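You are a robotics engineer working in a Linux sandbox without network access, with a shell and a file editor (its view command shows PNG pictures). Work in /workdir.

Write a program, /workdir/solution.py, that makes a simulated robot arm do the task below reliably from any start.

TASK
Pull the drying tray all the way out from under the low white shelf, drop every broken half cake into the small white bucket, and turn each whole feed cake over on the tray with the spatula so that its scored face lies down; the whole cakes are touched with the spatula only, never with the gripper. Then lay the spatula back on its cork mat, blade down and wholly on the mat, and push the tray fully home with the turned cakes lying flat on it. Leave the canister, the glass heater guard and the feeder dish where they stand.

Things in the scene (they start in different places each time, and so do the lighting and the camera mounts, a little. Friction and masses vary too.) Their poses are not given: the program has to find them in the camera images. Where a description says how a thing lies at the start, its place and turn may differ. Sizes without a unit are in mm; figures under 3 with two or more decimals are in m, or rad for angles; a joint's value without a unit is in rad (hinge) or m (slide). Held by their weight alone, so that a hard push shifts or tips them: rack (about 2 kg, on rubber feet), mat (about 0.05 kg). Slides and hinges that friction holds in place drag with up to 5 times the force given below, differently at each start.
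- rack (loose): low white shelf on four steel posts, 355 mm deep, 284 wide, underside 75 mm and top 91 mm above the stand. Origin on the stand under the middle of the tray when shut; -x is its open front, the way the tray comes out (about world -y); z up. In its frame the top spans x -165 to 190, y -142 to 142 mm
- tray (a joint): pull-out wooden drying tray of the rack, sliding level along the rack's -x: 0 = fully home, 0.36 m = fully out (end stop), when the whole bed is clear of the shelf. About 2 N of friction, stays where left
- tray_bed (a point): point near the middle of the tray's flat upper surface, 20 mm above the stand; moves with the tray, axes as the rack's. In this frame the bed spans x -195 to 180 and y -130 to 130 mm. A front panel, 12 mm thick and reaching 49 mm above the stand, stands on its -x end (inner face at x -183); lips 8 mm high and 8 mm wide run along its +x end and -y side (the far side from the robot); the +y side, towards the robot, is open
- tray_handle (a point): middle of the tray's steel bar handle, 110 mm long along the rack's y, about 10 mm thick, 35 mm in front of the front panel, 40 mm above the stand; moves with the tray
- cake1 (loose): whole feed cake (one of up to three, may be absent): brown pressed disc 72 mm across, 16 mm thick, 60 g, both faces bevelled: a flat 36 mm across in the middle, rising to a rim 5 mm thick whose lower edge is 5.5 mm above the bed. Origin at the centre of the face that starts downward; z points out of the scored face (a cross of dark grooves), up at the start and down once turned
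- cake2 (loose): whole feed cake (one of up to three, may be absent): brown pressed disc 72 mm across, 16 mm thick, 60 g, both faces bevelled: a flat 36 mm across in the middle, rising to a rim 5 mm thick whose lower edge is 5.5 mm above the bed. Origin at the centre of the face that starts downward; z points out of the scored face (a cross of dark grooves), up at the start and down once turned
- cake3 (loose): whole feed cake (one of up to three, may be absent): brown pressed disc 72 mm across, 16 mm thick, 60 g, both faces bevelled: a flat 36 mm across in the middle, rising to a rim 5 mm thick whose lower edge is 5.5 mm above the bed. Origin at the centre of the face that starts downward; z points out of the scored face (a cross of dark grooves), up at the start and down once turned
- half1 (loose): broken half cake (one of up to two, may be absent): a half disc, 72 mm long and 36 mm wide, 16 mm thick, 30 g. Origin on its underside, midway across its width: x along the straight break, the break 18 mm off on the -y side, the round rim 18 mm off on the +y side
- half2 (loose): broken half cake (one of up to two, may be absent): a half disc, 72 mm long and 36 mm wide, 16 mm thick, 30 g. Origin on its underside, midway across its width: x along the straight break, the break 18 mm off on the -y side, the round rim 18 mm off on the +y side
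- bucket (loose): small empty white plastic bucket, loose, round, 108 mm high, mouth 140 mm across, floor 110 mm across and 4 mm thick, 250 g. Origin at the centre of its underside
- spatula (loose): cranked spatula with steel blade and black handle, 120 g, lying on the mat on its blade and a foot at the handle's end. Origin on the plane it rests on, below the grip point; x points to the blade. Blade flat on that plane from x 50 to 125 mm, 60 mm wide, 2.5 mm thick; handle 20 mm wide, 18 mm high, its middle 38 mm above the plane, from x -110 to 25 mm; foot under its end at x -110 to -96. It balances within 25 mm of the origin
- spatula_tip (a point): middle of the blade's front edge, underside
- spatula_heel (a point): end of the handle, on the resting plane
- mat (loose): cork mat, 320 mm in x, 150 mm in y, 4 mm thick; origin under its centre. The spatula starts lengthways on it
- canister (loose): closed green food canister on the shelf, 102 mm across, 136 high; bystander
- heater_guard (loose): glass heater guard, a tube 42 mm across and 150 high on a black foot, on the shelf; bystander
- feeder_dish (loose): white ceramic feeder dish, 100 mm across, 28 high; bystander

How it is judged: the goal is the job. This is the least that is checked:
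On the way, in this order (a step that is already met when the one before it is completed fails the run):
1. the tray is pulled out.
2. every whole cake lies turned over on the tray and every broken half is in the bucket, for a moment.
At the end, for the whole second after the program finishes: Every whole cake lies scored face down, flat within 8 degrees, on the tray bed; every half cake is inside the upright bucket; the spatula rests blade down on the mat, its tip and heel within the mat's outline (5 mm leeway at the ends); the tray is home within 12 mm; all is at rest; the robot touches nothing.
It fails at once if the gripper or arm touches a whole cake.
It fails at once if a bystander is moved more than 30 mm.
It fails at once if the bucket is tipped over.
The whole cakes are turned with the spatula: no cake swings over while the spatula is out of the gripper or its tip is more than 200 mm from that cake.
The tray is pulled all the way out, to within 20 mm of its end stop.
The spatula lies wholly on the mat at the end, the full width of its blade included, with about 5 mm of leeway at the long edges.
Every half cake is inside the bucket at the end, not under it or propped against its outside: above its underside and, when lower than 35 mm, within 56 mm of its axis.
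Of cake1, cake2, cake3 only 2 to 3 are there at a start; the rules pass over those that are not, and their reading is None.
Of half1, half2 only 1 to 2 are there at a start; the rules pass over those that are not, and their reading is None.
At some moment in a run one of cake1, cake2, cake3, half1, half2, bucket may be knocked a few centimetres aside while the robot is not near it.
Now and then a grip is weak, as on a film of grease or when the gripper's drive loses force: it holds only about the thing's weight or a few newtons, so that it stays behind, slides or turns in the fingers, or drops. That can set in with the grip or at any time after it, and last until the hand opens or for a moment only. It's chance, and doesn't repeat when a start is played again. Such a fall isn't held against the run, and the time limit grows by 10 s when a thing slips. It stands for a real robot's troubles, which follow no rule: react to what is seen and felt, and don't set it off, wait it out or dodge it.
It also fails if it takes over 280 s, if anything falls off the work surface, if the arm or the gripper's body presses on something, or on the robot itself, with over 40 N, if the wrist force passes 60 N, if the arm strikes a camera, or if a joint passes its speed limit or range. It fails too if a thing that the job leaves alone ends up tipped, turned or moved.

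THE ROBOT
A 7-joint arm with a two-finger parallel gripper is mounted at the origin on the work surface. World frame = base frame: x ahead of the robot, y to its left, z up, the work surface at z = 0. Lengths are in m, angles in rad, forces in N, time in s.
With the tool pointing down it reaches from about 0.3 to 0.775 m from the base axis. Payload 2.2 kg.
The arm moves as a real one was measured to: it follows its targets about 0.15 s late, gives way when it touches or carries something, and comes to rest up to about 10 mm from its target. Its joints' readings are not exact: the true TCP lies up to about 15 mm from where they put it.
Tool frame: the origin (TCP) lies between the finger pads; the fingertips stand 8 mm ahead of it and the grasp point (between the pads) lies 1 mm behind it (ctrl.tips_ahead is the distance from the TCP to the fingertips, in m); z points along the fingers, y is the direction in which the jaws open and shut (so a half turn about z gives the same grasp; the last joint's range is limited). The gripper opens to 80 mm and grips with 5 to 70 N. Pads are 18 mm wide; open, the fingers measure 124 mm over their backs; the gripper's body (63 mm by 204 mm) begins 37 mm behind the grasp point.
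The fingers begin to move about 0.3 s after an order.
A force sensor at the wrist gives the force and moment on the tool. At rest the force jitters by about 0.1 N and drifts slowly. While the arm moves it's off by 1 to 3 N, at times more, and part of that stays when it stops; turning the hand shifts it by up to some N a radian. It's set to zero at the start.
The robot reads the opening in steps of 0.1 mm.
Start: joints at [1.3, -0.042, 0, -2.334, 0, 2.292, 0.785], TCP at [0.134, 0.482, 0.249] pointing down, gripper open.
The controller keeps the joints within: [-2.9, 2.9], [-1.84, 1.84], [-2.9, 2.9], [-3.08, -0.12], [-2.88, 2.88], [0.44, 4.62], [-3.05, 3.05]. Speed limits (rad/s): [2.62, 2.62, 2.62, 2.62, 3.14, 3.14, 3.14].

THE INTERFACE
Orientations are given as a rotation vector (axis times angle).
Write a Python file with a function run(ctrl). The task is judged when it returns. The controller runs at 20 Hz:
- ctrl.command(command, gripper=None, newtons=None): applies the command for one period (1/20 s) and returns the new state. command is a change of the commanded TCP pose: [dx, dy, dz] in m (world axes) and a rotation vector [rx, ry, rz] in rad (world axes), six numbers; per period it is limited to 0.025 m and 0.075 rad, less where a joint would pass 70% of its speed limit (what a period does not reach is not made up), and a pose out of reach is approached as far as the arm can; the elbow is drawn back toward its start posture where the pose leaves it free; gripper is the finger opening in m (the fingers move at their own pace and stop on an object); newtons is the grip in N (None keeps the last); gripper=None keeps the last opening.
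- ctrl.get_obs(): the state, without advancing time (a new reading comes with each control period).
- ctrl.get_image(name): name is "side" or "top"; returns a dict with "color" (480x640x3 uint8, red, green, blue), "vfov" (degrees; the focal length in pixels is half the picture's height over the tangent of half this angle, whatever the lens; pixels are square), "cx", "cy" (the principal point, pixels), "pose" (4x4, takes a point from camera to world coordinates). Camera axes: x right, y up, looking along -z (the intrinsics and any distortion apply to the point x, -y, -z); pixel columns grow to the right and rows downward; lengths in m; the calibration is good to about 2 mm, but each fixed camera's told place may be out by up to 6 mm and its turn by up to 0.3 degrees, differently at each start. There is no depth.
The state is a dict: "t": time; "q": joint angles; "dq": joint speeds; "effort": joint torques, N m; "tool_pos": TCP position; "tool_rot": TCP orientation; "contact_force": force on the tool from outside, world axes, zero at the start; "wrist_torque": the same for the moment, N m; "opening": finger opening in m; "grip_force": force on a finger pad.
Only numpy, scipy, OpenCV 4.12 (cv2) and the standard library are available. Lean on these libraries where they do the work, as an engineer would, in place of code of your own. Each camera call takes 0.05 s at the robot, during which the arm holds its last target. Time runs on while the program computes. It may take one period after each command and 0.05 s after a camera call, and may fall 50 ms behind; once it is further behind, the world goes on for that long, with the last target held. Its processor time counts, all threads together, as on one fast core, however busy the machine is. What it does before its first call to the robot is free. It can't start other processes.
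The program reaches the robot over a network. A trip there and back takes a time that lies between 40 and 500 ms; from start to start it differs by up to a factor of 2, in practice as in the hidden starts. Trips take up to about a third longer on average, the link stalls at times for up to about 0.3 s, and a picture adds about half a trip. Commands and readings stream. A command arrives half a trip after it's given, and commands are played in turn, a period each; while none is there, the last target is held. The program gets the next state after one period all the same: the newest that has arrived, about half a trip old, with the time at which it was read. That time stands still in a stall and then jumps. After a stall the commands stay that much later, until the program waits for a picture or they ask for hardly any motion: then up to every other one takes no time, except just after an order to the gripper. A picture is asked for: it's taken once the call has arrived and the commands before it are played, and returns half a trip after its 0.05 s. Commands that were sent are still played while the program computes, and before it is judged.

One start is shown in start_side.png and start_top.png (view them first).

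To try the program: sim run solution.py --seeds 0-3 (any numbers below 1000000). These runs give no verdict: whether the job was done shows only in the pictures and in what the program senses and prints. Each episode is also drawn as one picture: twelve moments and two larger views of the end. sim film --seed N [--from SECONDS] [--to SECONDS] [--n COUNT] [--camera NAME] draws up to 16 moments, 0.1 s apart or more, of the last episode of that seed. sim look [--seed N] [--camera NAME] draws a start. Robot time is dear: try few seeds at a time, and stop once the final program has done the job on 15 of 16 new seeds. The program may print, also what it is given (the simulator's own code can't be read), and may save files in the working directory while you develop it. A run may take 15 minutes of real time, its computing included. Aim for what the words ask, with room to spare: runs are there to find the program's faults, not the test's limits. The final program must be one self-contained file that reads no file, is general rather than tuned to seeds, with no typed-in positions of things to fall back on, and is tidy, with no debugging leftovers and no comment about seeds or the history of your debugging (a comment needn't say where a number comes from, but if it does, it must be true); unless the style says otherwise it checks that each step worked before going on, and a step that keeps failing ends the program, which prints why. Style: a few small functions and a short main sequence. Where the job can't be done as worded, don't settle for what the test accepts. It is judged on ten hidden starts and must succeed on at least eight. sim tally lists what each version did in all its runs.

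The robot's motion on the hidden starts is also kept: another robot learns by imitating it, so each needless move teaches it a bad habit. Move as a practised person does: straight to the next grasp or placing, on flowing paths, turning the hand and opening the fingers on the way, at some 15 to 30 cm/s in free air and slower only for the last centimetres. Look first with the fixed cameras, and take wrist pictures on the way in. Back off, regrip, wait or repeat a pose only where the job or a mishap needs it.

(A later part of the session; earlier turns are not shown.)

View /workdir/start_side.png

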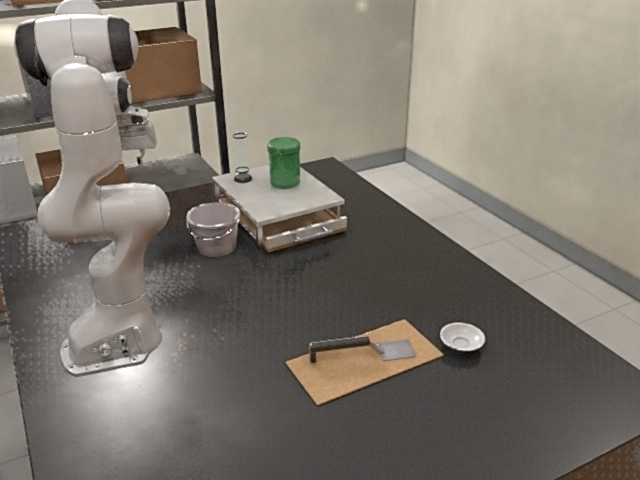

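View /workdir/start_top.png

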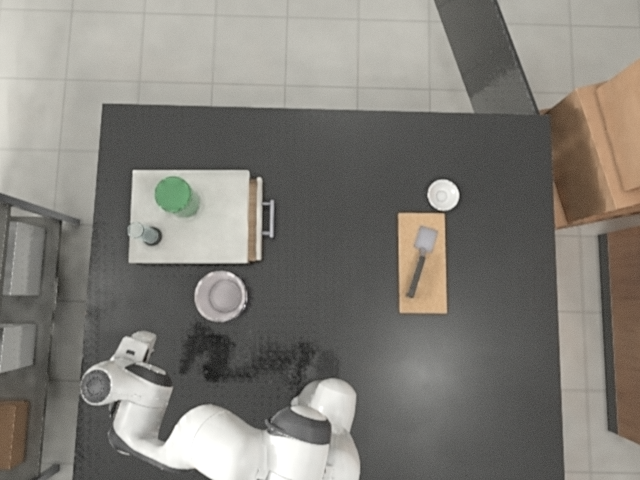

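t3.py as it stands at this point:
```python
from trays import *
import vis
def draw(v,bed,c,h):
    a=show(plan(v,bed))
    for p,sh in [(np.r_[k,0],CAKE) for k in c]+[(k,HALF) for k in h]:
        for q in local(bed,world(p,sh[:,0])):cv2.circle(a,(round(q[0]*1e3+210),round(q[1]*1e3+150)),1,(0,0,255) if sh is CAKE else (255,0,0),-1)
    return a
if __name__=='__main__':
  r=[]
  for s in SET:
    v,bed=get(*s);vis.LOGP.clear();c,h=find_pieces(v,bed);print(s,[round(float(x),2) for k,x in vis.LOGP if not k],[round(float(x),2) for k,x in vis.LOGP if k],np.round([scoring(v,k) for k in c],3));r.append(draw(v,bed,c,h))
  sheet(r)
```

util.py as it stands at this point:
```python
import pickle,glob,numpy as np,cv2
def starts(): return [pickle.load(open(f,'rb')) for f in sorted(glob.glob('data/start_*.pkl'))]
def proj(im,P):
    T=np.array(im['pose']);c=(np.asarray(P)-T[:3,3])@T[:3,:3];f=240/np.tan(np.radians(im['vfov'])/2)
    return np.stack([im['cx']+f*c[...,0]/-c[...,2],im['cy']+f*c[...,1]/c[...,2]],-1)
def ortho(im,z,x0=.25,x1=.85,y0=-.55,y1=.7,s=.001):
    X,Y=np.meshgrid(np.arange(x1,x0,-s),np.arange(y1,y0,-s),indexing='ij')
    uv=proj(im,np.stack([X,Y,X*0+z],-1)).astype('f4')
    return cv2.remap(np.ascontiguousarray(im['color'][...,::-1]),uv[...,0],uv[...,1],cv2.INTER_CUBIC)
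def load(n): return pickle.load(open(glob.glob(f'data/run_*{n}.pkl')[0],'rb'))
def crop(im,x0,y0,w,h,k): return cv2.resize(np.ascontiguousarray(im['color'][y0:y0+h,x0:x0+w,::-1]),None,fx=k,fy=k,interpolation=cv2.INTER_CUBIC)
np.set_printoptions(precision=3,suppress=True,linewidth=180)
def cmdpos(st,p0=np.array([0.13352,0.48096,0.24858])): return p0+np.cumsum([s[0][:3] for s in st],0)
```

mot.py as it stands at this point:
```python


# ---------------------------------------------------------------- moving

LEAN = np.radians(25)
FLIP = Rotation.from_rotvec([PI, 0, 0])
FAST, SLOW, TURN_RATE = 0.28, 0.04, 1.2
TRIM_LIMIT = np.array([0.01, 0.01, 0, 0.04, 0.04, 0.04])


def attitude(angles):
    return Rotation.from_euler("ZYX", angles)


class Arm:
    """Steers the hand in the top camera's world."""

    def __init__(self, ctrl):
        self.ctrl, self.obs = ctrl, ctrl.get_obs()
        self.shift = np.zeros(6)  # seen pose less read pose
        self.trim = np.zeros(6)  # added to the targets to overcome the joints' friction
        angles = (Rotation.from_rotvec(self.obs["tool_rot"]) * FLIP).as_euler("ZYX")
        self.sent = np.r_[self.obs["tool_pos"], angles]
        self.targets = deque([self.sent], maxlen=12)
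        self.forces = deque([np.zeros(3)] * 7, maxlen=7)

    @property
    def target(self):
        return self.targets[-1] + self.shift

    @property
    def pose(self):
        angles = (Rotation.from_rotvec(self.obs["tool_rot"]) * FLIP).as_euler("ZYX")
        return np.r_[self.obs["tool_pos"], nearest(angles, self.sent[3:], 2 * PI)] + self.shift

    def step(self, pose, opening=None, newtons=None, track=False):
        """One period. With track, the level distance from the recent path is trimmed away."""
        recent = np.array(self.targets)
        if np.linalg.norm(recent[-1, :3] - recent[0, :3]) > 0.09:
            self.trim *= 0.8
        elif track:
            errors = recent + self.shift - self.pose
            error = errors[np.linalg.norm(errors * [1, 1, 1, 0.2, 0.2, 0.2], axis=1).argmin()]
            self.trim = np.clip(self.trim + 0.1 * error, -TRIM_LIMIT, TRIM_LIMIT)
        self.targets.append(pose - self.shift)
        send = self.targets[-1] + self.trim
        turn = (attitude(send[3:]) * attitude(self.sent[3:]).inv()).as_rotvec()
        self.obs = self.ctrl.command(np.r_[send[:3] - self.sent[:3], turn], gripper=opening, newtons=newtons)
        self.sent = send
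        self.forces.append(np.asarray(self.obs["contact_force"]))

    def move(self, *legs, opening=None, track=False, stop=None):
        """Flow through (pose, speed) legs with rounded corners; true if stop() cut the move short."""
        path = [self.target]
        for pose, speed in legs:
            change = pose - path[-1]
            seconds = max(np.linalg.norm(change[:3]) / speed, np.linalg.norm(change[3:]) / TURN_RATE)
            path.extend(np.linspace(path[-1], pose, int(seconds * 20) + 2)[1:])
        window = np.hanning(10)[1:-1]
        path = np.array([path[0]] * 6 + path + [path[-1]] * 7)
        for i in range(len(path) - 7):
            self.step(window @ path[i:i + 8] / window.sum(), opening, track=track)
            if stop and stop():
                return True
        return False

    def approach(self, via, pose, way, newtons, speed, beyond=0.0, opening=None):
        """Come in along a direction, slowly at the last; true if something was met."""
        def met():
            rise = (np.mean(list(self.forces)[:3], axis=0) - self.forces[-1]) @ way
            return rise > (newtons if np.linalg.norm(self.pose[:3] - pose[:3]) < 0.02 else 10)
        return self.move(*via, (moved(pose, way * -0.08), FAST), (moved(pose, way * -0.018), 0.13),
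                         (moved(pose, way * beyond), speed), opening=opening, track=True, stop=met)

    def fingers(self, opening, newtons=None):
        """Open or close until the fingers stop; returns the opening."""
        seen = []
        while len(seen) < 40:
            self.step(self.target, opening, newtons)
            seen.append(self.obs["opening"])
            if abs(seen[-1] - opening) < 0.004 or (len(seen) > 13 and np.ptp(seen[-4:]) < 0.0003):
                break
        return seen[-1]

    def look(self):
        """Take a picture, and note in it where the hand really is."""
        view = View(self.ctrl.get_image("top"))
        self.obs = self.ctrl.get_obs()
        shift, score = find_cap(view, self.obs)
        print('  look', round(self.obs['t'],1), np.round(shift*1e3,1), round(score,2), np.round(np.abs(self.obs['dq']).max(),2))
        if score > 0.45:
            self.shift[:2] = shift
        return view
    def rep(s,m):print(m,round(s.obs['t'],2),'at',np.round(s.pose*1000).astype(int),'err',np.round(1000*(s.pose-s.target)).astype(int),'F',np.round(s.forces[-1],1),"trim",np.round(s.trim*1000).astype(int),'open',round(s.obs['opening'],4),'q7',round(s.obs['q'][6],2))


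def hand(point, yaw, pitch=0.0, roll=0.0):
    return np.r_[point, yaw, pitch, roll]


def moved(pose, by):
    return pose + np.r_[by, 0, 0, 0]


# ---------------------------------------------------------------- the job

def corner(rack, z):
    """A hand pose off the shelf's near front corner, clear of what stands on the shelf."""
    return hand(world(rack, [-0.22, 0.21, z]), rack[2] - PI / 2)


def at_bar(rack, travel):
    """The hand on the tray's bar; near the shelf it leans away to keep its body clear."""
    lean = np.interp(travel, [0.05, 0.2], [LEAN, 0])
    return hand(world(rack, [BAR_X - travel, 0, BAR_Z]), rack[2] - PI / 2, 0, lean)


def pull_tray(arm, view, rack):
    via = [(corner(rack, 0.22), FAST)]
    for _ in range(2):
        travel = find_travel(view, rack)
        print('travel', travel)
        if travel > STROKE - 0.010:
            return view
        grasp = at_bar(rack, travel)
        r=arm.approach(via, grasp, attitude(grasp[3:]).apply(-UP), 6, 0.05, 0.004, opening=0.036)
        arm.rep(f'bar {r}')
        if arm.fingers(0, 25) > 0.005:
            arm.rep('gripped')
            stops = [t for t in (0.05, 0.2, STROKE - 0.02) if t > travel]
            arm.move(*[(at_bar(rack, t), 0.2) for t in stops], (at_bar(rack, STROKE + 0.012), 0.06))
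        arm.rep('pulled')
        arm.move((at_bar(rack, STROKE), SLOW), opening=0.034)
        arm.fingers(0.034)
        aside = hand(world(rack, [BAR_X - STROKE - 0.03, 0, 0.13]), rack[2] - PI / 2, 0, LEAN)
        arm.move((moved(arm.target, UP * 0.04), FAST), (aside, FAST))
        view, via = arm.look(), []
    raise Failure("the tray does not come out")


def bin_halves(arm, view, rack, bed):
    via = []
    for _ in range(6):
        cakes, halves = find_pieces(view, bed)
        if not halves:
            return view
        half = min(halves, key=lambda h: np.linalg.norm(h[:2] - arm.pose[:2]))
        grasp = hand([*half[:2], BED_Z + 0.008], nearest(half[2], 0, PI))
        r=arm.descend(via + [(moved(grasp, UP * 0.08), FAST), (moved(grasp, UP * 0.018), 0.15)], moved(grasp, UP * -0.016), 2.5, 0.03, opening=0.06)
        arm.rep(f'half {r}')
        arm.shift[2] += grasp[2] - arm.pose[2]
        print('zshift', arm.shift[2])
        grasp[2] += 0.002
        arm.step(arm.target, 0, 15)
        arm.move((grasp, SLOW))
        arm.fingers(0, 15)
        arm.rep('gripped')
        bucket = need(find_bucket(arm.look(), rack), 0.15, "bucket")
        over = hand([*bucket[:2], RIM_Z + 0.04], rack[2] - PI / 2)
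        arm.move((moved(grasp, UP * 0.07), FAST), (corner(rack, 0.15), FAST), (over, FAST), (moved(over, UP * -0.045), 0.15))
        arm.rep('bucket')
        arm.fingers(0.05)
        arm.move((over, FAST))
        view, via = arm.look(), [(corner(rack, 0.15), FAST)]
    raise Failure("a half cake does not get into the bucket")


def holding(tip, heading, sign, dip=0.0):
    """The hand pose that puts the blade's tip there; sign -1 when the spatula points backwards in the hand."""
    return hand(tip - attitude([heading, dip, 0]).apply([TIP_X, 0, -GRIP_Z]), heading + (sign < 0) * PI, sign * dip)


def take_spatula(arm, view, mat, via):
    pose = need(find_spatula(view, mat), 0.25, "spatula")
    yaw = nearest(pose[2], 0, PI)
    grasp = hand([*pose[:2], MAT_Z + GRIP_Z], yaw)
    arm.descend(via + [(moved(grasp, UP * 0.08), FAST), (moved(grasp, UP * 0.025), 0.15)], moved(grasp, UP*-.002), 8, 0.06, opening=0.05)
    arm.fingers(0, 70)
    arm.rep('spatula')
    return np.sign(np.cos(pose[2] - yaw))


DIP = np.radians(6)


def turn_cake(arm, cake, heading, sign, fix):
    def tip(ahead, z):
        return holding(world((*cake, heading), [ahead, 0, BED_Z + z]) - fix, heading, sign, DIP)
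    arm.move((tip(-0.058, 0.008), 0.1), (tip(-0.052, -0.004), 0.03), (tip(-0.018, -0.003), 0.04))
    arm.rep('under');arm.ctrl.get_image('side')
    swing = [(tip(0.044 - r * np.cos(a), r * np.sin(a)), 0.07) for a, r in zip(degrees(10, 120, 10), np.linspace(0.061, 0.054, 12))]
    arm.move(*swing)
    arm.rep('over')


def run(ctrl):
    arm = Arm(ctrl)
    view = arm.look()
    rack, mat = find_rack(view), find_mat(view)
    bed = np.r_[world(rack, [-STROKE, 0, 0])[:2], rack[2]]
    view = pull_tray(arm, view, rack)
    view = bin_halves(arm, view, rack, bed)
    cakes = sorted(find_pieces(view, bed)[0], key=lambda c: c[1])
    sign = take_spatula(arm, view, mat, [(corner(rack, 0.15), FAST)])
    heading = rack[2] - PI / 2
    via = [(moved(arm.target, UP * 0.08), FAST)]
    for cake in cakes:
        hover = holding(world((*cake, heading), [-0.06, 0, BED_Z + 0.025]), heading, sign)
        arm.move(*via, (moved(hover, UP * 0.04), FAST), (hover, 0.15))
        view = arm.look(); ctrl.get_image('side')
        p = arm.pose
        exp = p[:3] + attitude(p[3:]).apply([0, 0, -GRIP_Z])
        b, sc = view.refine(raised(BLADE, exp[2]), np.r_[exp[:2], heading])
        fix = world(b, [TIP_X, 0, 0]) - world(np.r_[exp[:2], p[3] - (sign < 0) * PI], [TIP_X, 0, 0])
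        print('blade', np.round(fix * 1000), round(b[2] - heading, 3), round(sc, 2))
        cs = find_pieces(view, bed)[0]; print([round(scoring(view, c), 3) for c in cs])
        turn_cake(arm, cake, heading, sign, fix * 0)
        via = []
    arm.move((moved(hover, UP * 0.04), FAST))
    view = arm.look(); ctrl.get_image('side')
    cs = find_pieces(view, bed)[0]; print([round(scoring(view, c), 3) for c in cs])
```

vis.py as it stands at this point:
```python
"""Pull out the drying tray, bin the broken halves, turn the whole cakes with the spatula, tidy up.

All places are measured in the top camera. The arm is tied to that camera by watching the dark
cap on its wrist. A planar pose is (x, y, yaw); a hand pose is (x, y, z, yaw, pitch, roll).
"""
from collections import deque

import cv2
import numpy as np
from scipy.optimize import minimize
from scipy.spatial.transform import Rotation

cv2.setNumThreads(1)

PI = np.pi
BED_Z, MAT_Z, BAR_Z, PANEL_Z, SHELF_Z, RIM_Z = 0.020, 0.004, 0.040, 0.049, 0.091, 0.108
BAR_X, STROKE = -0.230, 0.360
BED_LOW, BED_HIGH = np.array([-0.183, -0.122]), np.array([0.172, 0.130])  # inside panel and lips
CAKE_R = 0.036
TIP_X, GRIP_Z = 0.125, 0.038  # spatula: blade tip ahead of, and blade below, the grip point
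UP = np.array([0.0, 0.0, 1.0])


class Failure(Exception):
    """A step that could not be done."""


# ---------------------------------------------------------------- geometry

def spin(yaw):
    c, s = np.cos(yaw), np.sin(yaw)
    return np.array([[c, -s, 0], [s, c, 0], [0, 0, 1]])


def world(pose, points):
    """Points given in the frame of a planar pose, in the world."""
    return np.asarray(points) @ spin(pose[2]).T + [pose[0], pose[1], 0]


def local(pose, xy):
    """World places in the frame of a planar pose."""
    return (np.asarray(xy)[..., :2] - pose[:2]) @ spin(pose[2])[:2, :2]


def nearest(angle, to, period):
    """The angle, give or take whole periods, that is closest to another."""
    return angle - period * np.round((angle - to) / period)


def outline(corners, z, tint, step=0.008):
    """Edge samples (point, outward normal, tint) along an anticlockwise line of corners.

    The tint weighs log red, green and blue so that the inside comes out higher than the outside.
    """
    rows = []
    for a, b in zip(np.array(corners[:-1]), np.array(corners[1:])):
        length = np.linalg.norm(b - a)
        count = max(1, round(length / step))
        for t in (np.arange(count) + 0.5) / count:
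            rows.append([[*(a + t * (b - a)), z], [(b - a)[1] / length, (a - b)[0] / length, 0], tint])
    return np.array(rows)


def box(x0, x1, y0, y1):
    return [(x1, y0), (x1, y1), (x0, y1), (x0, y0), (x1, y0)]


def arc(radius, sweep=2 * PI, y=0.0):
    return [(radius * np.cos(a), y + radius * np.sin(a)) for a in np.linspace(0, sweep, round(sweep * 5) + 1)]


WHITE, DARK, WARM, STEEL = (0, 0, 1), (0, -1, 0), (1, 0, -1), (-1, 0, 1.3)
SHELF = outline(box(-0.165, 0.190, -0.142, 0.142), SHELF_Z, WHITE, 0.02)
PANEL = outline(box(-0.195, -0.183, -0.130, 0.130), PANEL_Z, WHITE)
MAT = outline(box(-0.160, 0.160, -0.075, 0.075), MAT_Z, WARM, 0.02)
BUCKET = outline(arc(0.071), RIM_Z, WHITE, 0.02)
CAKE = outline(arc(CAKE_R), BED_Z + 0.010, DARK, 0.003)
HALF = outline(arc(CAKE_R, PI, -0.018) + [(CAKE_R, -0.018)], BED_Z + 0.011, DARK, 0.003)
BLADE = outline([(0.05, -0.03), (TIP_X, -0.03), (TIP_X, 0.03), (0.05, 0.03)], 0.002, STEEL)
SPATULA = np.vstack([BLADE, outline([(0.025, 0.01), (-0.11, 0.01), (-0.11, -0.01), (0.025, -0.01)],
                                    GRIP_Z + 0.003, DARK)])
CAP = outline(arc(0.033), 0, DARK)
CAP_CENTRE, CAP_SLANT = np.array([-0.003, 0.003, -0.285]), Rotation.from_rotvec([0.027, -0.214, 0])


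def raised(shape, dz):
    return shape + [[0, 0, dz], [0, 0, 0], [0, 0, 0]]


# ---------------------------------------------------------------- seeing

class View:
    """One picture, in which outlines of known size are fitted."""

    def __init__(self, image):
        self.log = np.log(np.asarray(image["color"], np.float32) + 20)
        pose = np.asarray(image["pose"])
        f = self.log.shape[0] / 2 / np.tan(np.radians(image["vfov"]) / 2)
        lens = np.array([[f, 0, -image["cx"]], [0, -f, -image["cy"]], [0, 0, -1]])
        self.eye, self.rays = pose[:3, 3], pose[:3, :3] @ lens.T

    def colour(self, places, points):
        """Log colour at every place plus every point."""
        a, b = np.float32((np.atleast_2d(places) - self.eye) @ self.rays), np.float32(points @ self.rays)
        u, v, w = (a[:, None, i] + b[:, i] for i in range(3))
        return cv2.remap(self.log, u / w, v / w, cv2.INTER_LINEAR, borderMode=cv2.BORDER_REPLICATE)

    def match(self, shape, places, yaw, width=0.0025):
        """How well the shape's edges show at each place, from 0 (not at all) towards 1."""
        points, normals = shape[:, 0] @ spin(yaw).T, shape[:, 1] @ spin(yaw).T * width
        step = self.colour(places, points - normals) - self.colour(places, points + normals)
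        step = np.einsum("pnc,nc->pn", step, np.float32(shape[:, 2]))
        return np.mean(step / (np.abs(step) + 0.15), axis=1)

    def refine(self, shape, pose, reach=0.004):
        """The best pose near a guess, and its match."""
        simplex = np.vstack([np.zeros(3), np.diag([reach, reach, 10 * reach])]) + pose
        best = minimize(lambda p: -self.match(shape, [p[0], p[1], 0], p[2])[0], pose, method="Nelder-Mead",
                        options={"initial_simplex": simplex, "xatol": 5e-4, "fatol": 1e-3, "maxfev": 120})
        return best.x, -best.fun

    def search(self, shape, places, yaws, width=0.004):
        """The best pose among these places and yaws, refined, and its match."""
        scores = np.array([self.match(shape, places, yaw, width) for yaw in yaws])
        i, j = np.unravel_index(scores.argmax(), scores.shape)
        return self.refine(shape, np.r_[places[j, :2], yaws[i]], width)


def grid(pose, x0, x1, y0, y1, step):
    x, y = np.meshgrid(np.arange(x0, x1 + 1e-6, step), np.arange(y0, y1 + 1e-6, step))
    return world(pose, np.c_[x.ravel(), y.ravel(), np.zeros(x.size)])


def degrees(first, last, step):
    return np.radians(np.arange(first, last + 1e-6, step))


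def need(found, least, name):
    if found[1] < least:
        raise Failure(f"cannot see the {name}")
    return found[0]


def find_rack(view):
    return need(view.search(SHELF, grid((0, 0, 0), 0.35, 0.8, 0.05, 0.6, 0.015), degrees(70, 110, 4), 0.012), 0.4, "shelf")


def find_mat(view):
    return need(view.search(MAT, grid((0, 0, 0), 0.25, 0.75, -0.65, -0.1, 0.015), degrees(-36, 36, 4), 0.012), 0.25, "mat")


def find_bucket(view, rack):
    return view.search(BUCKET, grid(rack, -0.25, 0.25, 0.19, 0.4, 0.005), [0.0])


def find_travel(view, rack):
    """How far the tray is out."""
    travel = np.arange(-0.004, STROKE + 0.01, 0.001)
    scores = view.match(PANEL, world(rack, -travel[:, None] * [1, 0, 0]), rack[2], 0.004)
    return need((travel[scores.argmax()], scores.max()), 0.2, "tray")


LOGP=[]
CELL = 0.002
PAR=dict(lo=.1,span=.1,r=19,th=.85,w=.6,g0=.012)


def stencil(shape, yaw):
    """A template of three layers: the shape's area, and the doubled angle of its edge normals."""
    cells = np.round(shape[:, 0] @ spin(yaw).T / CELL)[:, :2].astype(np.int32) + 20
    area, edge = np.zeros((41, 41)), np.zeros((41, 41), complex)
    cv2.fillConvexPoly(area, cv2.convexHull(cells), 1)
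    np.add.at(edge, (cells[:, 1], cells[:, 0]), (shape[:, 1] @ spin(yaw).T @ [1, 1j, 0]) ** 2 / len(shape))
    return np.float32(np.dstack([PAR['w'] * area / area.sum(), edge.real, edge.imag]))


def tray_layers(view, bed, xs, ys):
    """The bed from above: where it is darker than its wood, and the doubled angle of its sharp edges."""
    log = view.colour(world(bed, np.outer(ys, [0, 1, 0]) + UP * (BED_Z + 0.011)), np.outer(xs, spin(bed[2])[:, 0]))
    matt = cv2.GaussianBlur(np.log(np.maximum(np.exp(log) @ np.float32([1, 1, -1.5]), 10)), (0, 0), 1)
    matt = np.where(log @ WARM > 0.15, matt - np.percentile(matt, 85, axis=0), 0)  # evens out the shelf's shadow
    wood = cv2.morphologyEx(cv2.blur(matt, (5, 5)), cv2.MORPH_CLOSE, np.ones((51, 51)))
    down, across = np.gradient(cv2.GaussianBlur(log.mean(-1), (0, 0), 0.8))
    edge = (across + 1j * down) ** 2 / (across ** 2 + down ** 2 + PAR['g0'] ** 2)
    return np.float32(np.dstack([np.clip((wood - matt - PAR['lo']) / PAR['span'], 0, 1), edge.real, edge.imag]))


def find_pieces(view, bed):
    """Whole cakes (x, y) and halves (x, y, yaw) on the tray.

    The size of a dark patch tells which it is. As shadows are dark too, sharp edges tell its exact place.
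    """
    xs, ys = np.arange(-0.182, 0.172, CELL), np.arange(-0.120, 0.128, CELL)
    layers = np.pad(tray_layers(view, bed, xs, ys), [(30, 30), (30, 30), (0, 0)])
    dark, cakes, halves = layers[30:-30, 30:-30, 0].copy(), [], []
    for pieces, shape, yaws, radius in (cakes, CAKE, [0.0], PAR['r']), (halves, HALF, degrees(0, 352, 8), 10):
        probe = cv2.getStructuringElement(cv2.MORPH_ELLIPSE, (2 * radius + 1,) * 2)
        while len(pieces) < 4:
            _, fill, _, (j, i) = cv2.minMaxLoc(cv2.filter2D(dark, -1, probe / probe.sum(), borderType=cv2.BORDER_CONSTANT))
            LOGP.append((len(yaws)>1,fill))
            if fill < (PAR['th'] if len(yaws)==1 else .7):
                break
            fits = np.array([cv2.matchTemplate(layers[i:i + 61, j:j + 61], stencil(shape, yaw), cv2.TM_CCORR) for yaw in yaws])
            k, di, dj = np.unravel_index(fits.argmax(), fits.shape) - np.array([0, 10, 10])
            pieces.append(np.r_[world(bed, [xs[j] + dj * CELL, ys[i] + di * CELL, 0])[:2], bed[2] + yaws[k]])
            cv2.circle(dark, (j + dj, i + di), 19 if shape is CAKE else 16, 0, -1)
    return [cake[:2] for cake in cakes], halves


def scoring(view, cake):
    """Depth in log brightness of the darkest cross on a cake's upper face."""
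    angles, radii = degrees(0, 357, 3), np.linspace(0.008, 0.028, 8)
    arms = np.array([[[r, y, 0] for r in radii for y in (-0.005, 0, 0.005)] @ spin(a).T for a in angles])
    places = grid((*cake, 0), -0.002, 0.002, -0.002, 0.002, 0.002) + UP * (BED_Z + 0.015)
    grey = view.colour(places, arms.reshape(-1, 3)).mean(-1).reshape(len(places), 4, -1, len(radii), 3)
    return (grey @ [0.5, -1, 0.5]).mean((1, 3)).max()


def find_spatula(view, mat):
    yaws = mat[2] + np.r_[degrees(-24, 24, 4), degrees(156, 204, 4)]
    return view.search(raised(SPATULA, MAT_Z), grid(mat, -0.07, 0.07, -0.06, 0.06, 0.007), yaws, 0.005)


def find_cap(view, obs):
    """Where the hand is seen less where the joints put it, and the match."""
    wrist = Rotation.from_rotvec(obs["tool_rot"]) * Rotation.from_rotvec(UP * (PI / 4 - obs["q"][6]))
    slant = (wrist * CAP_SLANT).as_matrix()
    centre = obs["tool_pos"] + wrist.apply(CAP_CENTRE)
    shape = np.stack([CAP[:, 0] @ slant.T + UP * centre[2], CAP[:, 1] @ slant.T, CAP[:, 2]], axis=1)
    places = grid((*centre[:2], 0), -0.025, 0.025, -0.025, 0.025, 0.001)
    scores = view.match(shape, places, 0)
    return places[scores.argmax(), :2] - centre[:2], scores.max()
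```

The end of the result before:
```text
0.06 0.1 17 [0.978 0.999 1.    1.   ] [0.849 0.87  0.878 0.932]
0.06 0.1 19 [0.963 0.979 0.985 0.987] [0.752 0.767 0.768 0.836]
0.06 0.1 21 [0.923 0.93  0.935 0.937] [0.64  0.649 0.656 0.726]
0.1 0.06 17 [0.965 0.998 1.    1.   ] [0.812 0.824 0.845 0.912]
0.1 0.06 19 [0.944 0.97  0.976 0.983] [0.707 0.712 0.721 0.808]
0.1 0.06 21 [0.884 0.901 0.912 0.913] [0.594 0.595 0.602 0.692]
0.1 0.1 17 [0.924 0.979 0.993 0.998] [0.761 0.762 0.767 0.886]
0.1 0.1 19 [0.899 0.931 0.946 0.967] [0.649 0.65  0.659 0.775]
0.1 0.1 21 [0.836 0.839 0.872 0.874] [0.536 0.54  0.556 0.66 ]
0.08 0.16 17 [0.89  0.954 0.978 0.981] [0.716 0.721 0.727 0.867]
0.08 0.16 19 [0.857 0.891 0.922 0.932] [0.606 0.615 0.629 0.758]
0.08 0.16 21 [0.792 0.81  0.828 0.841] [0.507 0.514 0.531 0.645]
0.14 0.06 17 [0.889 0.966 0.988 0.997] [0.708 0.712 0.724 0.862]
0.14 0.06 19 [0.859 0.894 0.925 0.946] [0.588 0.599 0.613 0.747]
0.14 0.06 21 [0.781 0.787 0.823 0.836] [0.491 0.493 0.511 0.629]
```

```bash
cd /workdir; sed -i 's/^PAR=.*/PAR=dict(lo=.06,span=.1,r=21,th=.83,w=.8,g0=.012)/' vis.py; time python3 t3.py
```

View /workdir/m.png

```text
('095430', 6) [0.99, 0.98, 0.97, 0.66] [1.0, 0.59] [0.038 0.04  0.039]
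('278603', 6) [0.96, 0.96, 0.94, 0.56] [1.0, 0.43] [0.041 0.036 0.042]
('761481', 3) [0.95, 0.94, 0.54] [1.0, 0.49] [0.044 0.054]
('073709', 1) [1.0, 0.96, 0.8] [1.0, 1.0, 0.75, 0.63] [0.038 0.059]
('958394', 1) [0.96, 0.96, 0.92, 0.62] [1.0, 0.43] [0.04  0.047 0.051]
('418080', 1) [0.96, 0.95, 0.94, 0.6] [1.0, 0.53] [0.049 0.056 0.04 ]
('745635', 1) [0.97, 0.96, 0.93, 0.63] [1.0, 0.58] [0.034 0.032 0.015]
('971043', 1) [0.99, 0.99, 0.98, 0.65] [1.0, 0.55] [0.045 0.049 0.03 ]
('694631', 1) [0.95, 0.95, 0.58] [1.0, 1.0, 0.34] [0.046 0.051]
('244569', 1) [0.97, 0.96, 0.94, 0.64] [1.0, 1.0, 0.53] [0.054 0.046 0.06 ]
('129701', 1) [0.96, 0.95, 0.6] [1.0, 1.0, 0.4] [0.035 0.029]
('213340', 1) [1.0, 0.97, 0.97, 0.73] [1.0, 1.0, 0.67] [0.065 0.062 0.056]
('075559', 1) [0.97, 0.97, 0.95, 0.59] [1.0, 0.96, 0.64] [0.056 0.034 0.052]
('388391', 1) [0.98, 0.97, 0.97, 0.61] [1.0, 0.58] [0.034 0.037 0.037]

real	0m2.373s
user	0m6.975s
sys	0m0.144s
```

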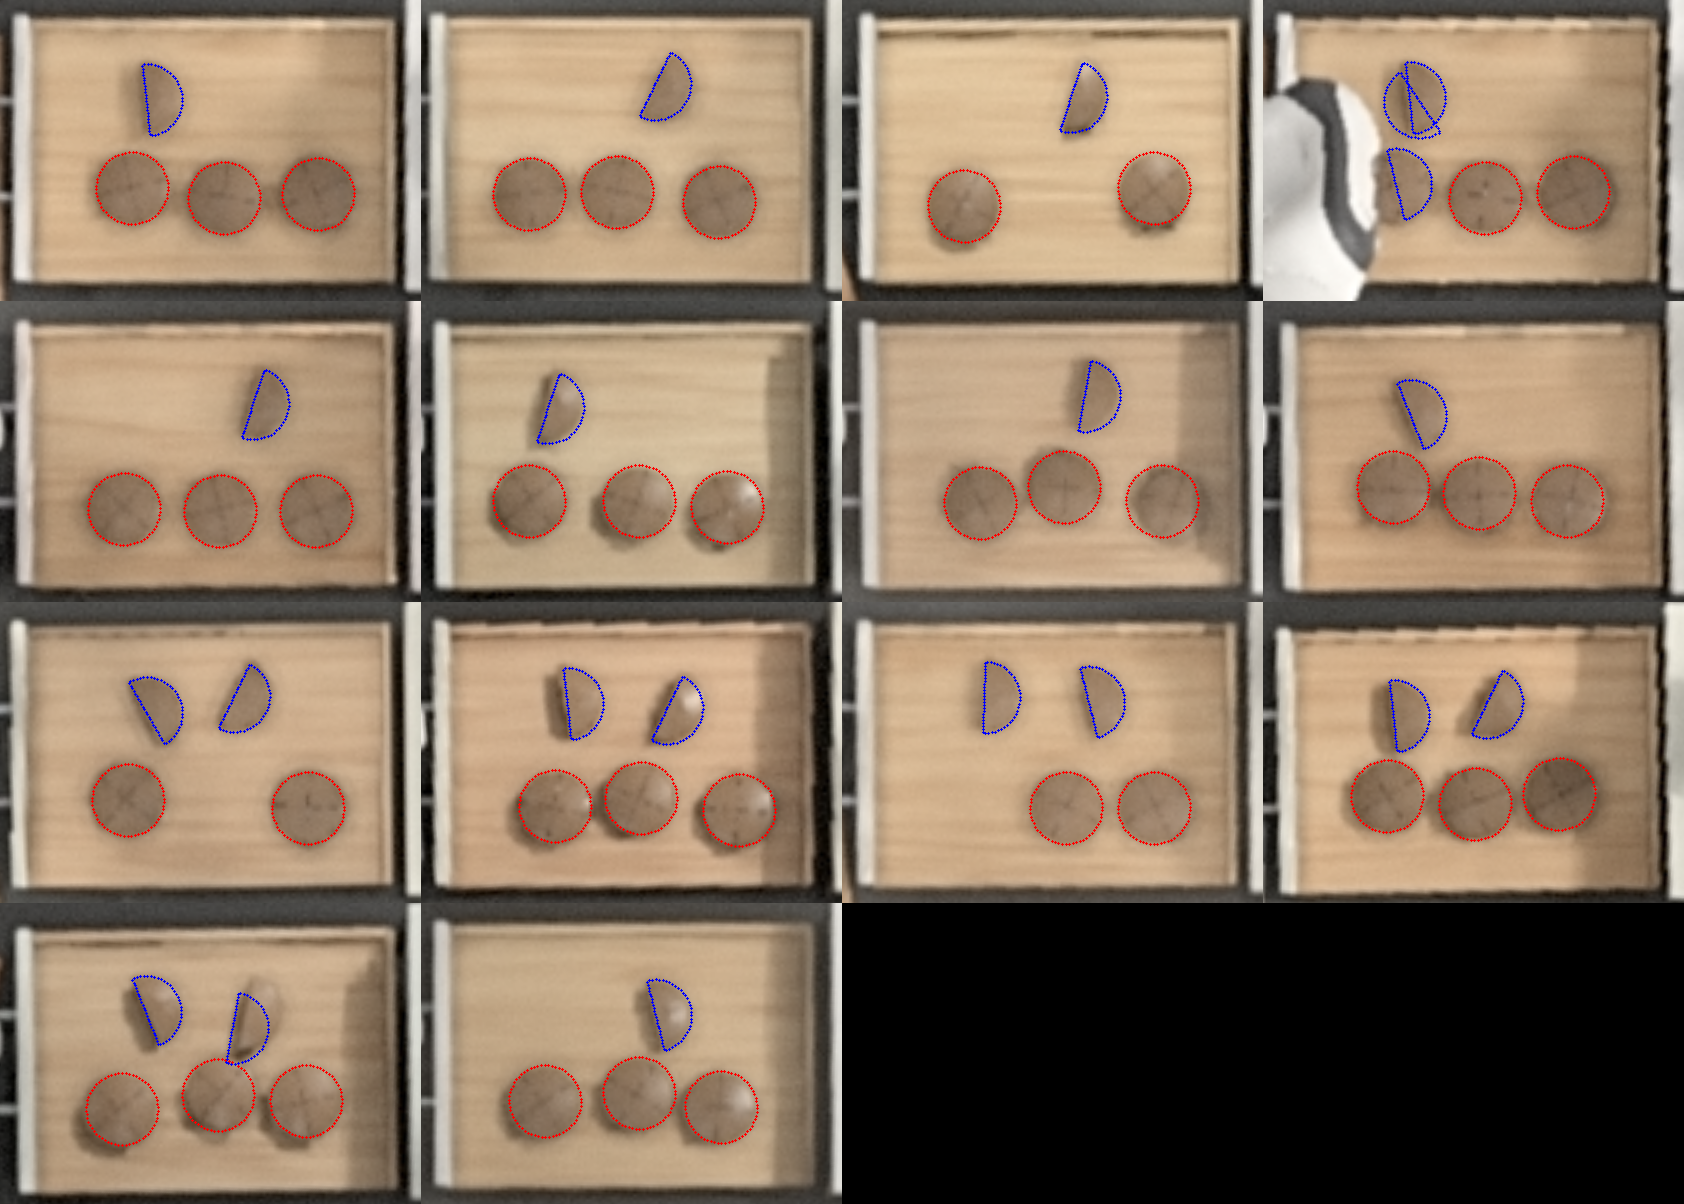

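```bash
cd /workdir; sed -i "s/else .7):/else .85):/" vis.py; python3 - <<'E'
s=open('mot.py').read()
a=s.index('class Arm');b=s.index('    def rep(')
s=s[:a]+'''class Arm:
    """Steers the hand in the top camera's world."""

    def __init__(self, ctrl):
        self.ctrl, self.obs = ctrl, ctrl.get_obs()
        self.shift = np.zeros(6)  # seen pose less read pose
        self.sent = np.zeros(6)
        self.sent = self.pose
        self.forces = deque([np.zeros(3)] * 7, maxlen=7)

    @property
    def target(self):
        return self.sent + self.shift

    @property
    def pose(self):
        angles = (Rotation.from_rotvec(self.obs["tool_rot"]) * FLIP).as_euler("ZYX")
        return np.r_[self.obs["tool_pos"], nearest(angles, self.sent[3:], 2 * PI)] + self.shift

    def step(self, pose, opening=None, newtons=None):
        send = pose - self.shift
        turn = (attitude(send[3:]) * attitude(self.sent[3:]).inv()).as_rotvec()
        self.obs = self.ctrl.command(np.r_[send[:3] - self.sent[:3], turn], gripper=opening, newtons=newtons)
        self.sent = send
        self.forces.append(np.asarray(self.obs["contact_force"]))

    def move(self, *legs, opening=None, stop=None):
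        """Flow through (pose, speed) legs with rounded corners; true if stop() cut the move short."""
        path = [self.target]
        for pose, speed in legs:
            change = pose - path[-1]
            seconds = max(np.linalg.norm(change[:3]) / speed, np.linalg.norm(change[3:]) / TURN_RATE)
            path.extend(np.linspace(path[-1], pose, int(seconds * 20) + 2)[1:])
        window = np.hanning(10)[1:-1]
        path = np.array([path[0]] * 6 + path + [path[-1]] * 7)
        for i in range(len(path) - 7):
            self.step(window @ path[i:i + 8] / window.sum(), opening)
            if stop and stop():
                return True
        return False

    def approach(self, via, pose, newtons, speed, beyond, opening=None):
        """Come in along the fingers, slowly at the last; true if something was met."""
        way = attitude(pose[3:]).apply(-UP)

        def met():
            rise = (np.mean(list(self.forces)[:3], axis=0) - self.forces[-1]) @ way
            return rise > (newtons if np.linalg.norm(self.pose[:3] - pose[:3]) < 0.02 else 10)
        return self.move(*via, (moved(pose, way * -0.07), FAST), (moved(pose, way * -0.014), 0.13),
                         (moved(pose, way * beyond), speed), opening=opening, stop=met)

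    def fingers(self, opening, newtons=None):
        """Open or close until the fingers stop; returns the opening."""
        seen = []
        while len(seen) < 40:
            self.step(self.target, opening, newtons)
            seen.append(self.obs["opening"])
            if abs(seen[-1] - opening) < 0.004 or (len(seen) > 13 and np.ptp(seen[-4:]) < 0.0003):
                break
        return seen[-1]

    def look(self, settle=0):
        """Take a picture; if the arm stood still for it, note where the hand really is."""
        for _ in range(settle):
            self.step(self.target)
        before = cap_frame(self.obs)[0]
        view = View(self.ctrl.get_image("top"))
        self.obs = self.ctrl.get_obs()
        shift, score = find_cap(view, self.obs)
        drift = np.linalg.norm(cap_frame(self.obs)[0] - before)
        print('  look', round(self.obs['t'],1), np.round(shift*1e3,1), round(score,2), 'drift', round(drift*1e3,1))
        if score > 0.45 and drift < 0.006:
            self.shift[:2] = shift
        return view
'''+s[b:]
s=s.replace(',"trim",np.round(s.trim*1000).astype(int)','').replace("TRIM_LIMIT = np.array([0.01, 0.01, 0, 0.04, 0.04, 0.04])\n","")
s=s.replace("arm.approach(via, grasp, attitude(grasp[3:]).apply(-UP), 6, 0.05, 0.004, opening=0.036)","arm.approach(via, grasp, 6, 0.05, 0.004, opening=0.036)")
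s=s.replace("r=arm.descend(via + [(moved(grasp, UP * 0.08), FAST), (moved(grasp, UP * 0.018), 0.15)], moved(grasp, UP * -0.016), 2.5, 0.03, opening=0.06)","r=arm.approach(via, grasp, 2.5, 0.03, 0.02, opening=0.064)")
s=s.replace("""        arm.shift[2] += grasp[2] - arm.pose[2]
""","""        if not r: raise Failure('no touch')
        arm.shift[2] += grasp[2] - arm.pose[2]
""")
s=s.replace("arm.descend(via + [(moved(grasp, UP * 0.08), FAST), (moved(grasp, UP * 0.025), 0.15)], moved(grasp, UP*-.002), 8, 0.06, opening=0.05)","arm.approach(via, grasp, 6, 0.06, 0.002, opening=0.05)")
s=s.replace("view = arm.look(); ctrl.get_image('side')","view = arm.look(5); ctrl.get_image('side')")
s=s.replace("    arm.rep('spatula')\n","    arm.rep('spatula');arm.look()\n")
open('mot.py','w').write(s)
v=open('vis.py').read()
a=v.index('def find_cap');
v=v[:a]+'''def cap_frame(obs):
    """Centre and orientation of the cap on the wrist, as the joints tell them."""
    wrist = Rotation.from_rotvec(obs["tool_rot"]) * Rotation.from_rotvec(UP * (PI / 4 - obs["q"][6]))
    return obs["tool_pos"] + wrist.apply(CAP_CENTRE), (wrist * CAP_SLANT).as_matrix()


def find_cap(view, obs):
    """Where the cap is seen less where the joints put it, and the match."""
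    centre, slant = cap_frame(obs)
    shape = np.stack([CAP[:, 0] @ slant.T + UP * centre[2], CAP[:, 1] @ slant.T, CAP[:, 2]], axis=1)
    places = grid((*centre[:2], 0), -0.025, 0.025, -0.025, 0.025, 0.001)
    scores = view.match(shape, places, 0)
    return places[scores.argmax(), :2] - centre[:2], scores.max()
'''
open('vis.py','w').write(v)
E
cat vis.py mot.py logwrap.py > dev.py; time sim run dev.py --seeds 1-2
```

```text
seed 1: ran (15.07 s, 0.07 s of it while the program computed)
  peaks (forces smoothed over 0.04 s; joint_speed as a share of its limit): {'wrist_N': 14.13, 'joint_speed': 0.38}
  printed:
      look 0.1 [-4. 10.] 0.8 drift 0.0
    travel 0.006999999999999999
    bar False 4.01 at [646 132  43  67  16 431] err [-7 -4  7 -6 16 -5] F [-1.3 -2.6  1.5] open 0.0359 q7 0.33
    gripped 4.9 at [646 134  37  85   8 436] err [-6 -2  1 12  8 -1] F [-1.3 -1.6 -1.3] open 0.0091 q7 0.35
    pulled 7.56 at [ 670 -214   35   56    3    4] err [ -9  16  -5 -17   3   4] F [-4.5  5.  -5.9] open 0.0004 q7 0.35
      look 9.4 [-6. 25.] 0.62 drift 38.5
    travel 0.34400000000000003
    bar False 11.0 at [ 672 -199   44   76    7   18] err [-5  3  8  4  7 18] F [ 0.3 -1.7  2.1] open 0.0359 q7 0.39
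    pulled 11.8 at [ 672 -199   41   79    5   16] err [-4  3  5  6  5 16] F [-0.5 -1.6  2. ] open 0.0015 q7 0.39
      look 13.7 [-6. 25.] 0.55 drift 34.9
    Traceback (most recent call last):
      File "/workdir/dev.py", line 465, in run
        try:_run(L)
            ~~~~^^^
      File "/workdir/dev.py", line 432, in run
        view = pull_tray(arm, view, rack)
      File "/workdir/dev.py", line 368, in pull_tray
        raise Failure("the tray does not come out")
    program.Failure: the tray does not come out
    
    LOG data/run_20339741108.pkl
seed 2: ran (13.67 s, 0.11 s of it while the program computed)
  peaks (forces smoothed over 0.04 s; joint_speed as a share of its limit): {'wrist_N': 13.49, 'joint_speed': 0.66}
  printed:
      look 0.2 [6. 3.] 0.78 drift 0.0
    travel 0.014000000000000002
    bar False 4.01 at [533  31  42 -65  23 427] err [-7  0  5  1 23 -9] F [ 0.5  0.3 -0.5] open 0.0359 q7 0.03
    gripped 4.73 at [536  33  37 -67   6 442] err [-4  2  0 -2  6  6] F [-1.4 -1.   1.2] open 0.0097 q7 0.03
    pulled 7.42 at [ 513 -303   36  -80   -1    2] err [ -4  25  -4 -15  -1   2] F [-0.8  6.9 -5.5] open 0.0079 q7 0.15
      look 9.4 [ 9. 13.] 0.63 drift 75.3
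    travel 0.355
    half False 12.22 at [ 573 -133   17 -166   15   13] err [-6  2  9  4 15 13] F [-0.4 -2.2  3. ] open 0.064 q7 0.69
    Traceback (most recent call last):
      File "/workdir/dev.py", line 465, in run
        try:_run(L)
            ~~~~^^^
      File "/workdir/dev.py", line 433, in run
        view = bin_halves(arm, view, rack, bed)
      File "/workdir/dev.py", line 381, in bin_halves
        if not r: raise Failure('no touch')
                  ^^^^^^^^^^^^^^^^^^^^^^^^^
    program.Failure: no touch
    
    LOG data/run_20338891159.pkl
seed 1 drawn, picture: /workdir/pics/film_26_1.png
seed 2 drawn, picture: /workdir/pics/film_26_2.png
2 run

real	0m16.191s
user	0m0.027s
sys	0m0.004s
```

```bash
cd /workdir; cat > dump.py <<'E'
from util import *
import sys
from scipy.spatial.transform import Rotation as R
st,ims=load(sys.argv[1]);t0,t1=map(float,sys.argv[2:4]);k=int(sys.argv[4]) if len(sys.argv)>4 else 2
C=cmdpos(st);r=R.from_rotvec(ims[0][2]['tool_rot']);F=R.from_rotvec([np.pi,0,0])
for i,s in enumerate(st):
  r=R.from_rotvec(s[0][3:])*r;o=s[2]
  if t0<=o['t']<=t1 and i%k==0:print('%.2f'%o['t'],(C[i]*1e3).round().astype(int),(o['tool_pos']*1e3).round(1),((r*F).as_euler('ZYX')*1e3).astype(int),((R.from_rotvec(o['tool_rot'])*F).as_euler('ZYX')*1e3).astype(int),o['contact_force'].round(1),o['wrist_torque'].round(2),round(o['opening']*1e3,1),round(o['grip_force']))
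E
python3 dump.py 741108 3.8 8.5 3; python3 dump.py 891159 11 13 1
```

```text
3.86 [656 125  37] [648.8 121.6  46.5] [ 72   0 436] [ 72  17 424] [-1.1 -1.7  0.5] [-0.81 -0.01  0.06] 35.9 1
4.01 [656 126  36] [649.7 121.9  43.2] [ 72   0 436] [ 66  15 431] [-1.3 -2.6  1.5] [-0.9   0.02  0.07] 35.9 1
4.15 [656 126  36] [650.2 122.   41.5] [ 72   0 436] [ 68  12 433] [-0.8 -3.7  2.5] [-0.95  0.05  0.09] 35.9 2
4.29 [656 126  36] [650.4 122.   41.3] [ 72   0 436] [ 73   9 434] [-1.1 -3.4  2.1] [-0.99  0.05  0.11] 35.9 2
4.45 [656 126  36] [650.6 122.3  41.2] [ 72   0 436] [ 79   7 436] [-0.7 -1.   0.5] [-0.73 -0.09 -0.  ] 34.4 0
4.60 [656 126  36] [649.8 126.5  39.3] [ 72   0 436] [ 83   6 439] [-0.1 -0.   0. ] [-0.62 -0.05 -0.  ] 21.1 0
4.76 [656 126  36] [650.1 124.   37.3] [ 72   0 436] [ 83   6 434] [-1.9 -1.3 -1.7] [-0.98  0.2   0.17] 9.2 24
4.90 [656 126  36] [650.  124.   37.3] [ 72   0 436] [ 84   7 435] [-1.3 -1.6 -1.3] [-1.05  0.03  0.08] 9.1 24
5.05 [657 122  37] [650.  124.   37.3] [ 72   0 436] [ 85   8 435] [-1.6 -1.7 -1.3] [-1.06  0.07  0.11] 9.1 24
5.20 [658 103  38] [650.1 123.8  37.3] [ 72   0 435] [ 85   9 435] [-1.4 -0.1 -1.7] [-0.83  0.02  0.08] 9.1 25
5.34 [660  76  40] [650.2 122.8  37.3] [ 72   0 411] [ 85   9 439] [-1.   6.8 -3.3] [ 0.25 -0.11 -0.06] 9.2 25
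5.51 [662  48  40] [651.7 106.1  37.1] [ 72   0 340] [ 75  11 432] [-11.6   7.4   5.2] [1.14 1.98 0.97] 9.1 24
5.66 [664  20  40] [653.6  76.6  37. ] [ 72   0 259] [ 70  13 407] [-10.9   5.9   3.7] [1.03 1.98 0.92] 9.1 23
5.81 [666  -8  40] [655.5  46.5  36.9] [ 72   0 177] [ 77  11 352] [-6.6  5.6  0.6] [0.83 0.94 0.32] 9.0 23
5.96 [668 -36  40] [657.4  19.7  36.5] [72  0 95] [ 80  17 284] [-6.2  6.4 -1.2] [0.93 0.78 0.17] 8.5 24
6.09 [670 -64  40] [659.1  -4.8  36.2] [72  0 25] [ 79  20 215] [-4.3  7.2  0.2] [1.01 0.7  0.1 ] 8.0 23
6.26 [672 -93  40] [661.2 -35.4  36.3] [72  0  0] [ 77  18 124] [-0.2  7.8 -4.1] [ 1.08 -0.1  -0.06] 7.5 23
6.41 [ 674 -123   40] [663.1 -62.2  36.2] [72  0  0] [76 13 61] [ 1.7  8.6 -6.7] [ 1.26 -0.47 -0.07] 7.1 23
6.55 [ 677 -153   40] [664.9 -88.8  36.3] [72  0  0] [64 11 28] [-1.4  9.  -5.1] [ 1.39 -0.    0.01] 6.9 22
6.71 [ 679 -183   40] [ 667.2 -121.6   36.1] [72  0  0] [55  3 15] [-3.3  4.9 -3.9] [1.42 0.14 0.06] 6.2 19
6.86 [ 680 -207   40] [ 669.3 -154.    34.1] [72  0  0] [51 -5  6] [-1.5  5.3 -5.2] [ 0.64  0.18 -0.  ] 1.0 2
7.00 [ 681 -218   40] [ 671.2 -181.9   34.4] [72  0  0] [51 -7  2] [-2.1  5.7 -6.9] [1.15 0.17 0.06] 0.4 7
7.16 [ 682 -227   40] [ 672.6 -203.6   34.5] [72  0  0] [52 -5  2] [-3.1  6.1 -6.4] [0.89 0.35 0.05] 0.4 6
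7.31 [ 683 -235   40] [ 673.2 -213.    34.5] [72  0  0] [53 -1  3] [-4.3  4.6 -5.7] [0.93 0.6  0.06] 0.4 6
7.44 [ 683 -240   40] [ 673.5 -218.7   34.5] [72  0  0] [55  1  4] [-4.3  5.9 -5.2] [1.   0.65 0.05] 0.4 6
7.60 [ 683 -240   40] [ 674.  -226.3   34.5] [72  0  0] [55  2  3] [-4.2  5.  -5.7] [0.91 0.65 0.06] 0.4 6
7.74 [ 683 -238   40] [ 674.3 -230.6   34.5] [72  0  0] [55  2  4] [-3.9  5.7 -5.7] [1.21 0.57 0.04] 0.4 7
7.91 [ 682 -234   40] [ 674.6 -230.8   34.4] [72  0  0] [58  3  5] [-4.7  3.3 -4.8] [0.59 0.79 0.02] 0.4 3
8.05 [ 682 -230   40] [ 674.6 -232.9   34.6] [72  0  0] [63  4  0] [-0.3 -3.4 -9.3] [-0.97 -0.27  0.01] 5.9 5
8.20 [ 682 -228   40] [ 674.9 -236.9   34.4] [72  0  0] [65  5 -6] [-0.5 -5.8 -7.5] [-1.31 -0.06  0.04] 20.2 4
8.36 [ 682 -228   40] [ 677.2 -232.    34.7] [72  0  0] [73  2 -3] [-1.6 -0.3 -0.7] [-0.04  0.03  0.  ] 32.9 0
11.03 [ 573 -139   38] [ 567.3 -133.7   66.5] [-170    0    0] [-164   20   18] [-0.7 -0.8  0.9] [-0.11 -0.03 -0.  ] 64.0 0
11.07 [ 573 -139   37] [ 566.2 -135.1   59.6] [-170    0    0] [-166   20   17] [-0.2 -1.   1. ] [-0.11 -0.02 -0.01] 64.0 0
11.12 [ 573 -139   35] [ 565.3 -135.4   53.1] [-170    0    0] [-167   20   16] [-1.1 -0.   0.1] [-0.06 -0.01  0.  ] 64.0 0
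11.18 [ 573 -139   34] [ 564.9 -135.3   47.4] [-170    0    0] [-167   19   16] [-0.9  0.4 -0.8] [-0.01 -0.02  0.  ] 64.0 0
11.22 [ 573 -139   32] [ 565.  -135.4   43. ] [-170    0    0] [-167   19   15] [-0.3 -0.5 -0.3] [-0.04 -0.01  0.01] 64.0 0
11.28 [ 573 -139   31] [ 565.4 -135.5   40. ] [-170    0    0] [-167   18   15] [-0.5  0.5 -0.1] [-0.03 -0.03 -0.  ] 64.0 0
11.33 [ 573 -139   29] [ 566.  -135.7   37.9] [-170    0    0] [-167   17   15] [-1.  -0.4 -0.8] [-0.04 -0.04  0.  ] 64.0 0
11.38 [ 573 -139   28] [ 566.5 -135.8   37. ] [-170    0    0] [-167   16   15] [-0.3 -0.8 -0.3] [-0.03 -0.05 -0.  ] 64.0 0
11.43 [ 573 -139   26] [ 566.9 -135.9   36.4] [-170    0    0] [-167   16   14] [-0.1 -0.   0.3] [-0.04 -0.05 -0.01] 64.0 0
11.47 [ 573 -139   25] [ 566.9 -135.9   35.9] [-170    0    0] [-167   16   14] [-0.9 -0.4  1. ] [-0.07  0.08 -0.02] 64.0 0
11.53 [ 573 -139   24] [ 566.9 -135.9   35.6] [-170    0    0] [-167   16   14] [-0.7 -0.4  1.2] [-0.11  0.08 -0.02] 64.0 1
11.57 [ 573 -139   22] [ 566.8 -136.    35. ] [-170    0    0] [-167   15   14] [-0.4 -0.7  1.6] [-0.17  0.05 -0.01] 64.0 1
11.62 [ 573 -139   21] [ 566.8 -136.    34.2] [-170    0    0] [-166   15   14] [-0.2 -0.7  1.5] [-0.21  0.05 -0.  ] 64.0 1
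11.68 [ 573 -139   19] [ 566.8 -136.    33.2] [-170    0    0] [-166   15   14] [-0.9 -1.3  1.5] [-0.28  0.03 -0.01] 64.0 1
11.72 [ 573 -139   18] [ 566.8 -136.    31.8] [-170    0    0] [-166   14   14] [-0.5 -1.1  2.2] [-0.37  0.04  0.  ] 64.0 1
11.78 [ 573 -139   16] [ 566.9 -136.    30.3] [-170    0    0] [-166   14   13] [-0.3 -1.3  2. ] [-0.36  0.02 -0.  ] 64.0 1
11.81 [ 573 -139   15] [ 566.9 -136.1   29.2] [-170    0    0] [-166   14   13] [-0.2 -1.7  2.3] [-0.36  0.02  0.  ] 64.0 1
11.87 [ 573 -139   13] [ 566.9 -136.1   27.3] [-170    0    0] [-166   14   13] [-0.1 -1.8  1.7] [-0.22  0.01  0.01] 64.0 1
11.93 [ 573 -139   12] [ 566.9 -136.1   25.5] [-170    0    0] [-166   14   13] [-0.5 -1.8  2.3] [-0.28  0.05  0.01] 64.0 1
11.97 [ 573 -139   10] [ 567.  -136.2   24. ] [-170    0    0] [-166   14   13] [-0.2 -1.3  2.4] [-0.25  0.04  0.01] 64.0 1
12.03 [ 573 -139    9] [ 567.  -136.2   22.3] [-170    0    0] [-166   14   13] [-0.5 -1.8  2. ] [-0.26  0.03  0.  ] 64.0 1
12.07 [ 573 -139    9] [ 567.  -136.2   21.1] [-170    0    0] [-166   14   13] [-0.3 -1.3  1.8] [-0.25  0.02  0.  ] 64.0 1
12.12 [ 573 -139    8] [ 567.  -136.2   19.7] [-170    0    0] [-166   14   13] [-0.4 -2.   1.8] [-0.28  0.06  0.02] 64.0 1
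12.18 [ 573 -139    8] [ 567.  -136.2   18.3] [-170    0    0] [-166   14   13] [-0.6 -1.8  2.1] [-0.29  0.09  0.02] 64.0 1
12.22 [ 573 -139    8] [ 567.1 -136.3   17.3] [-170    0    0] [-166   14   13] [-0.4 -2.2  3. ] [-0.27  0.13  0.03] 64.0 2
```

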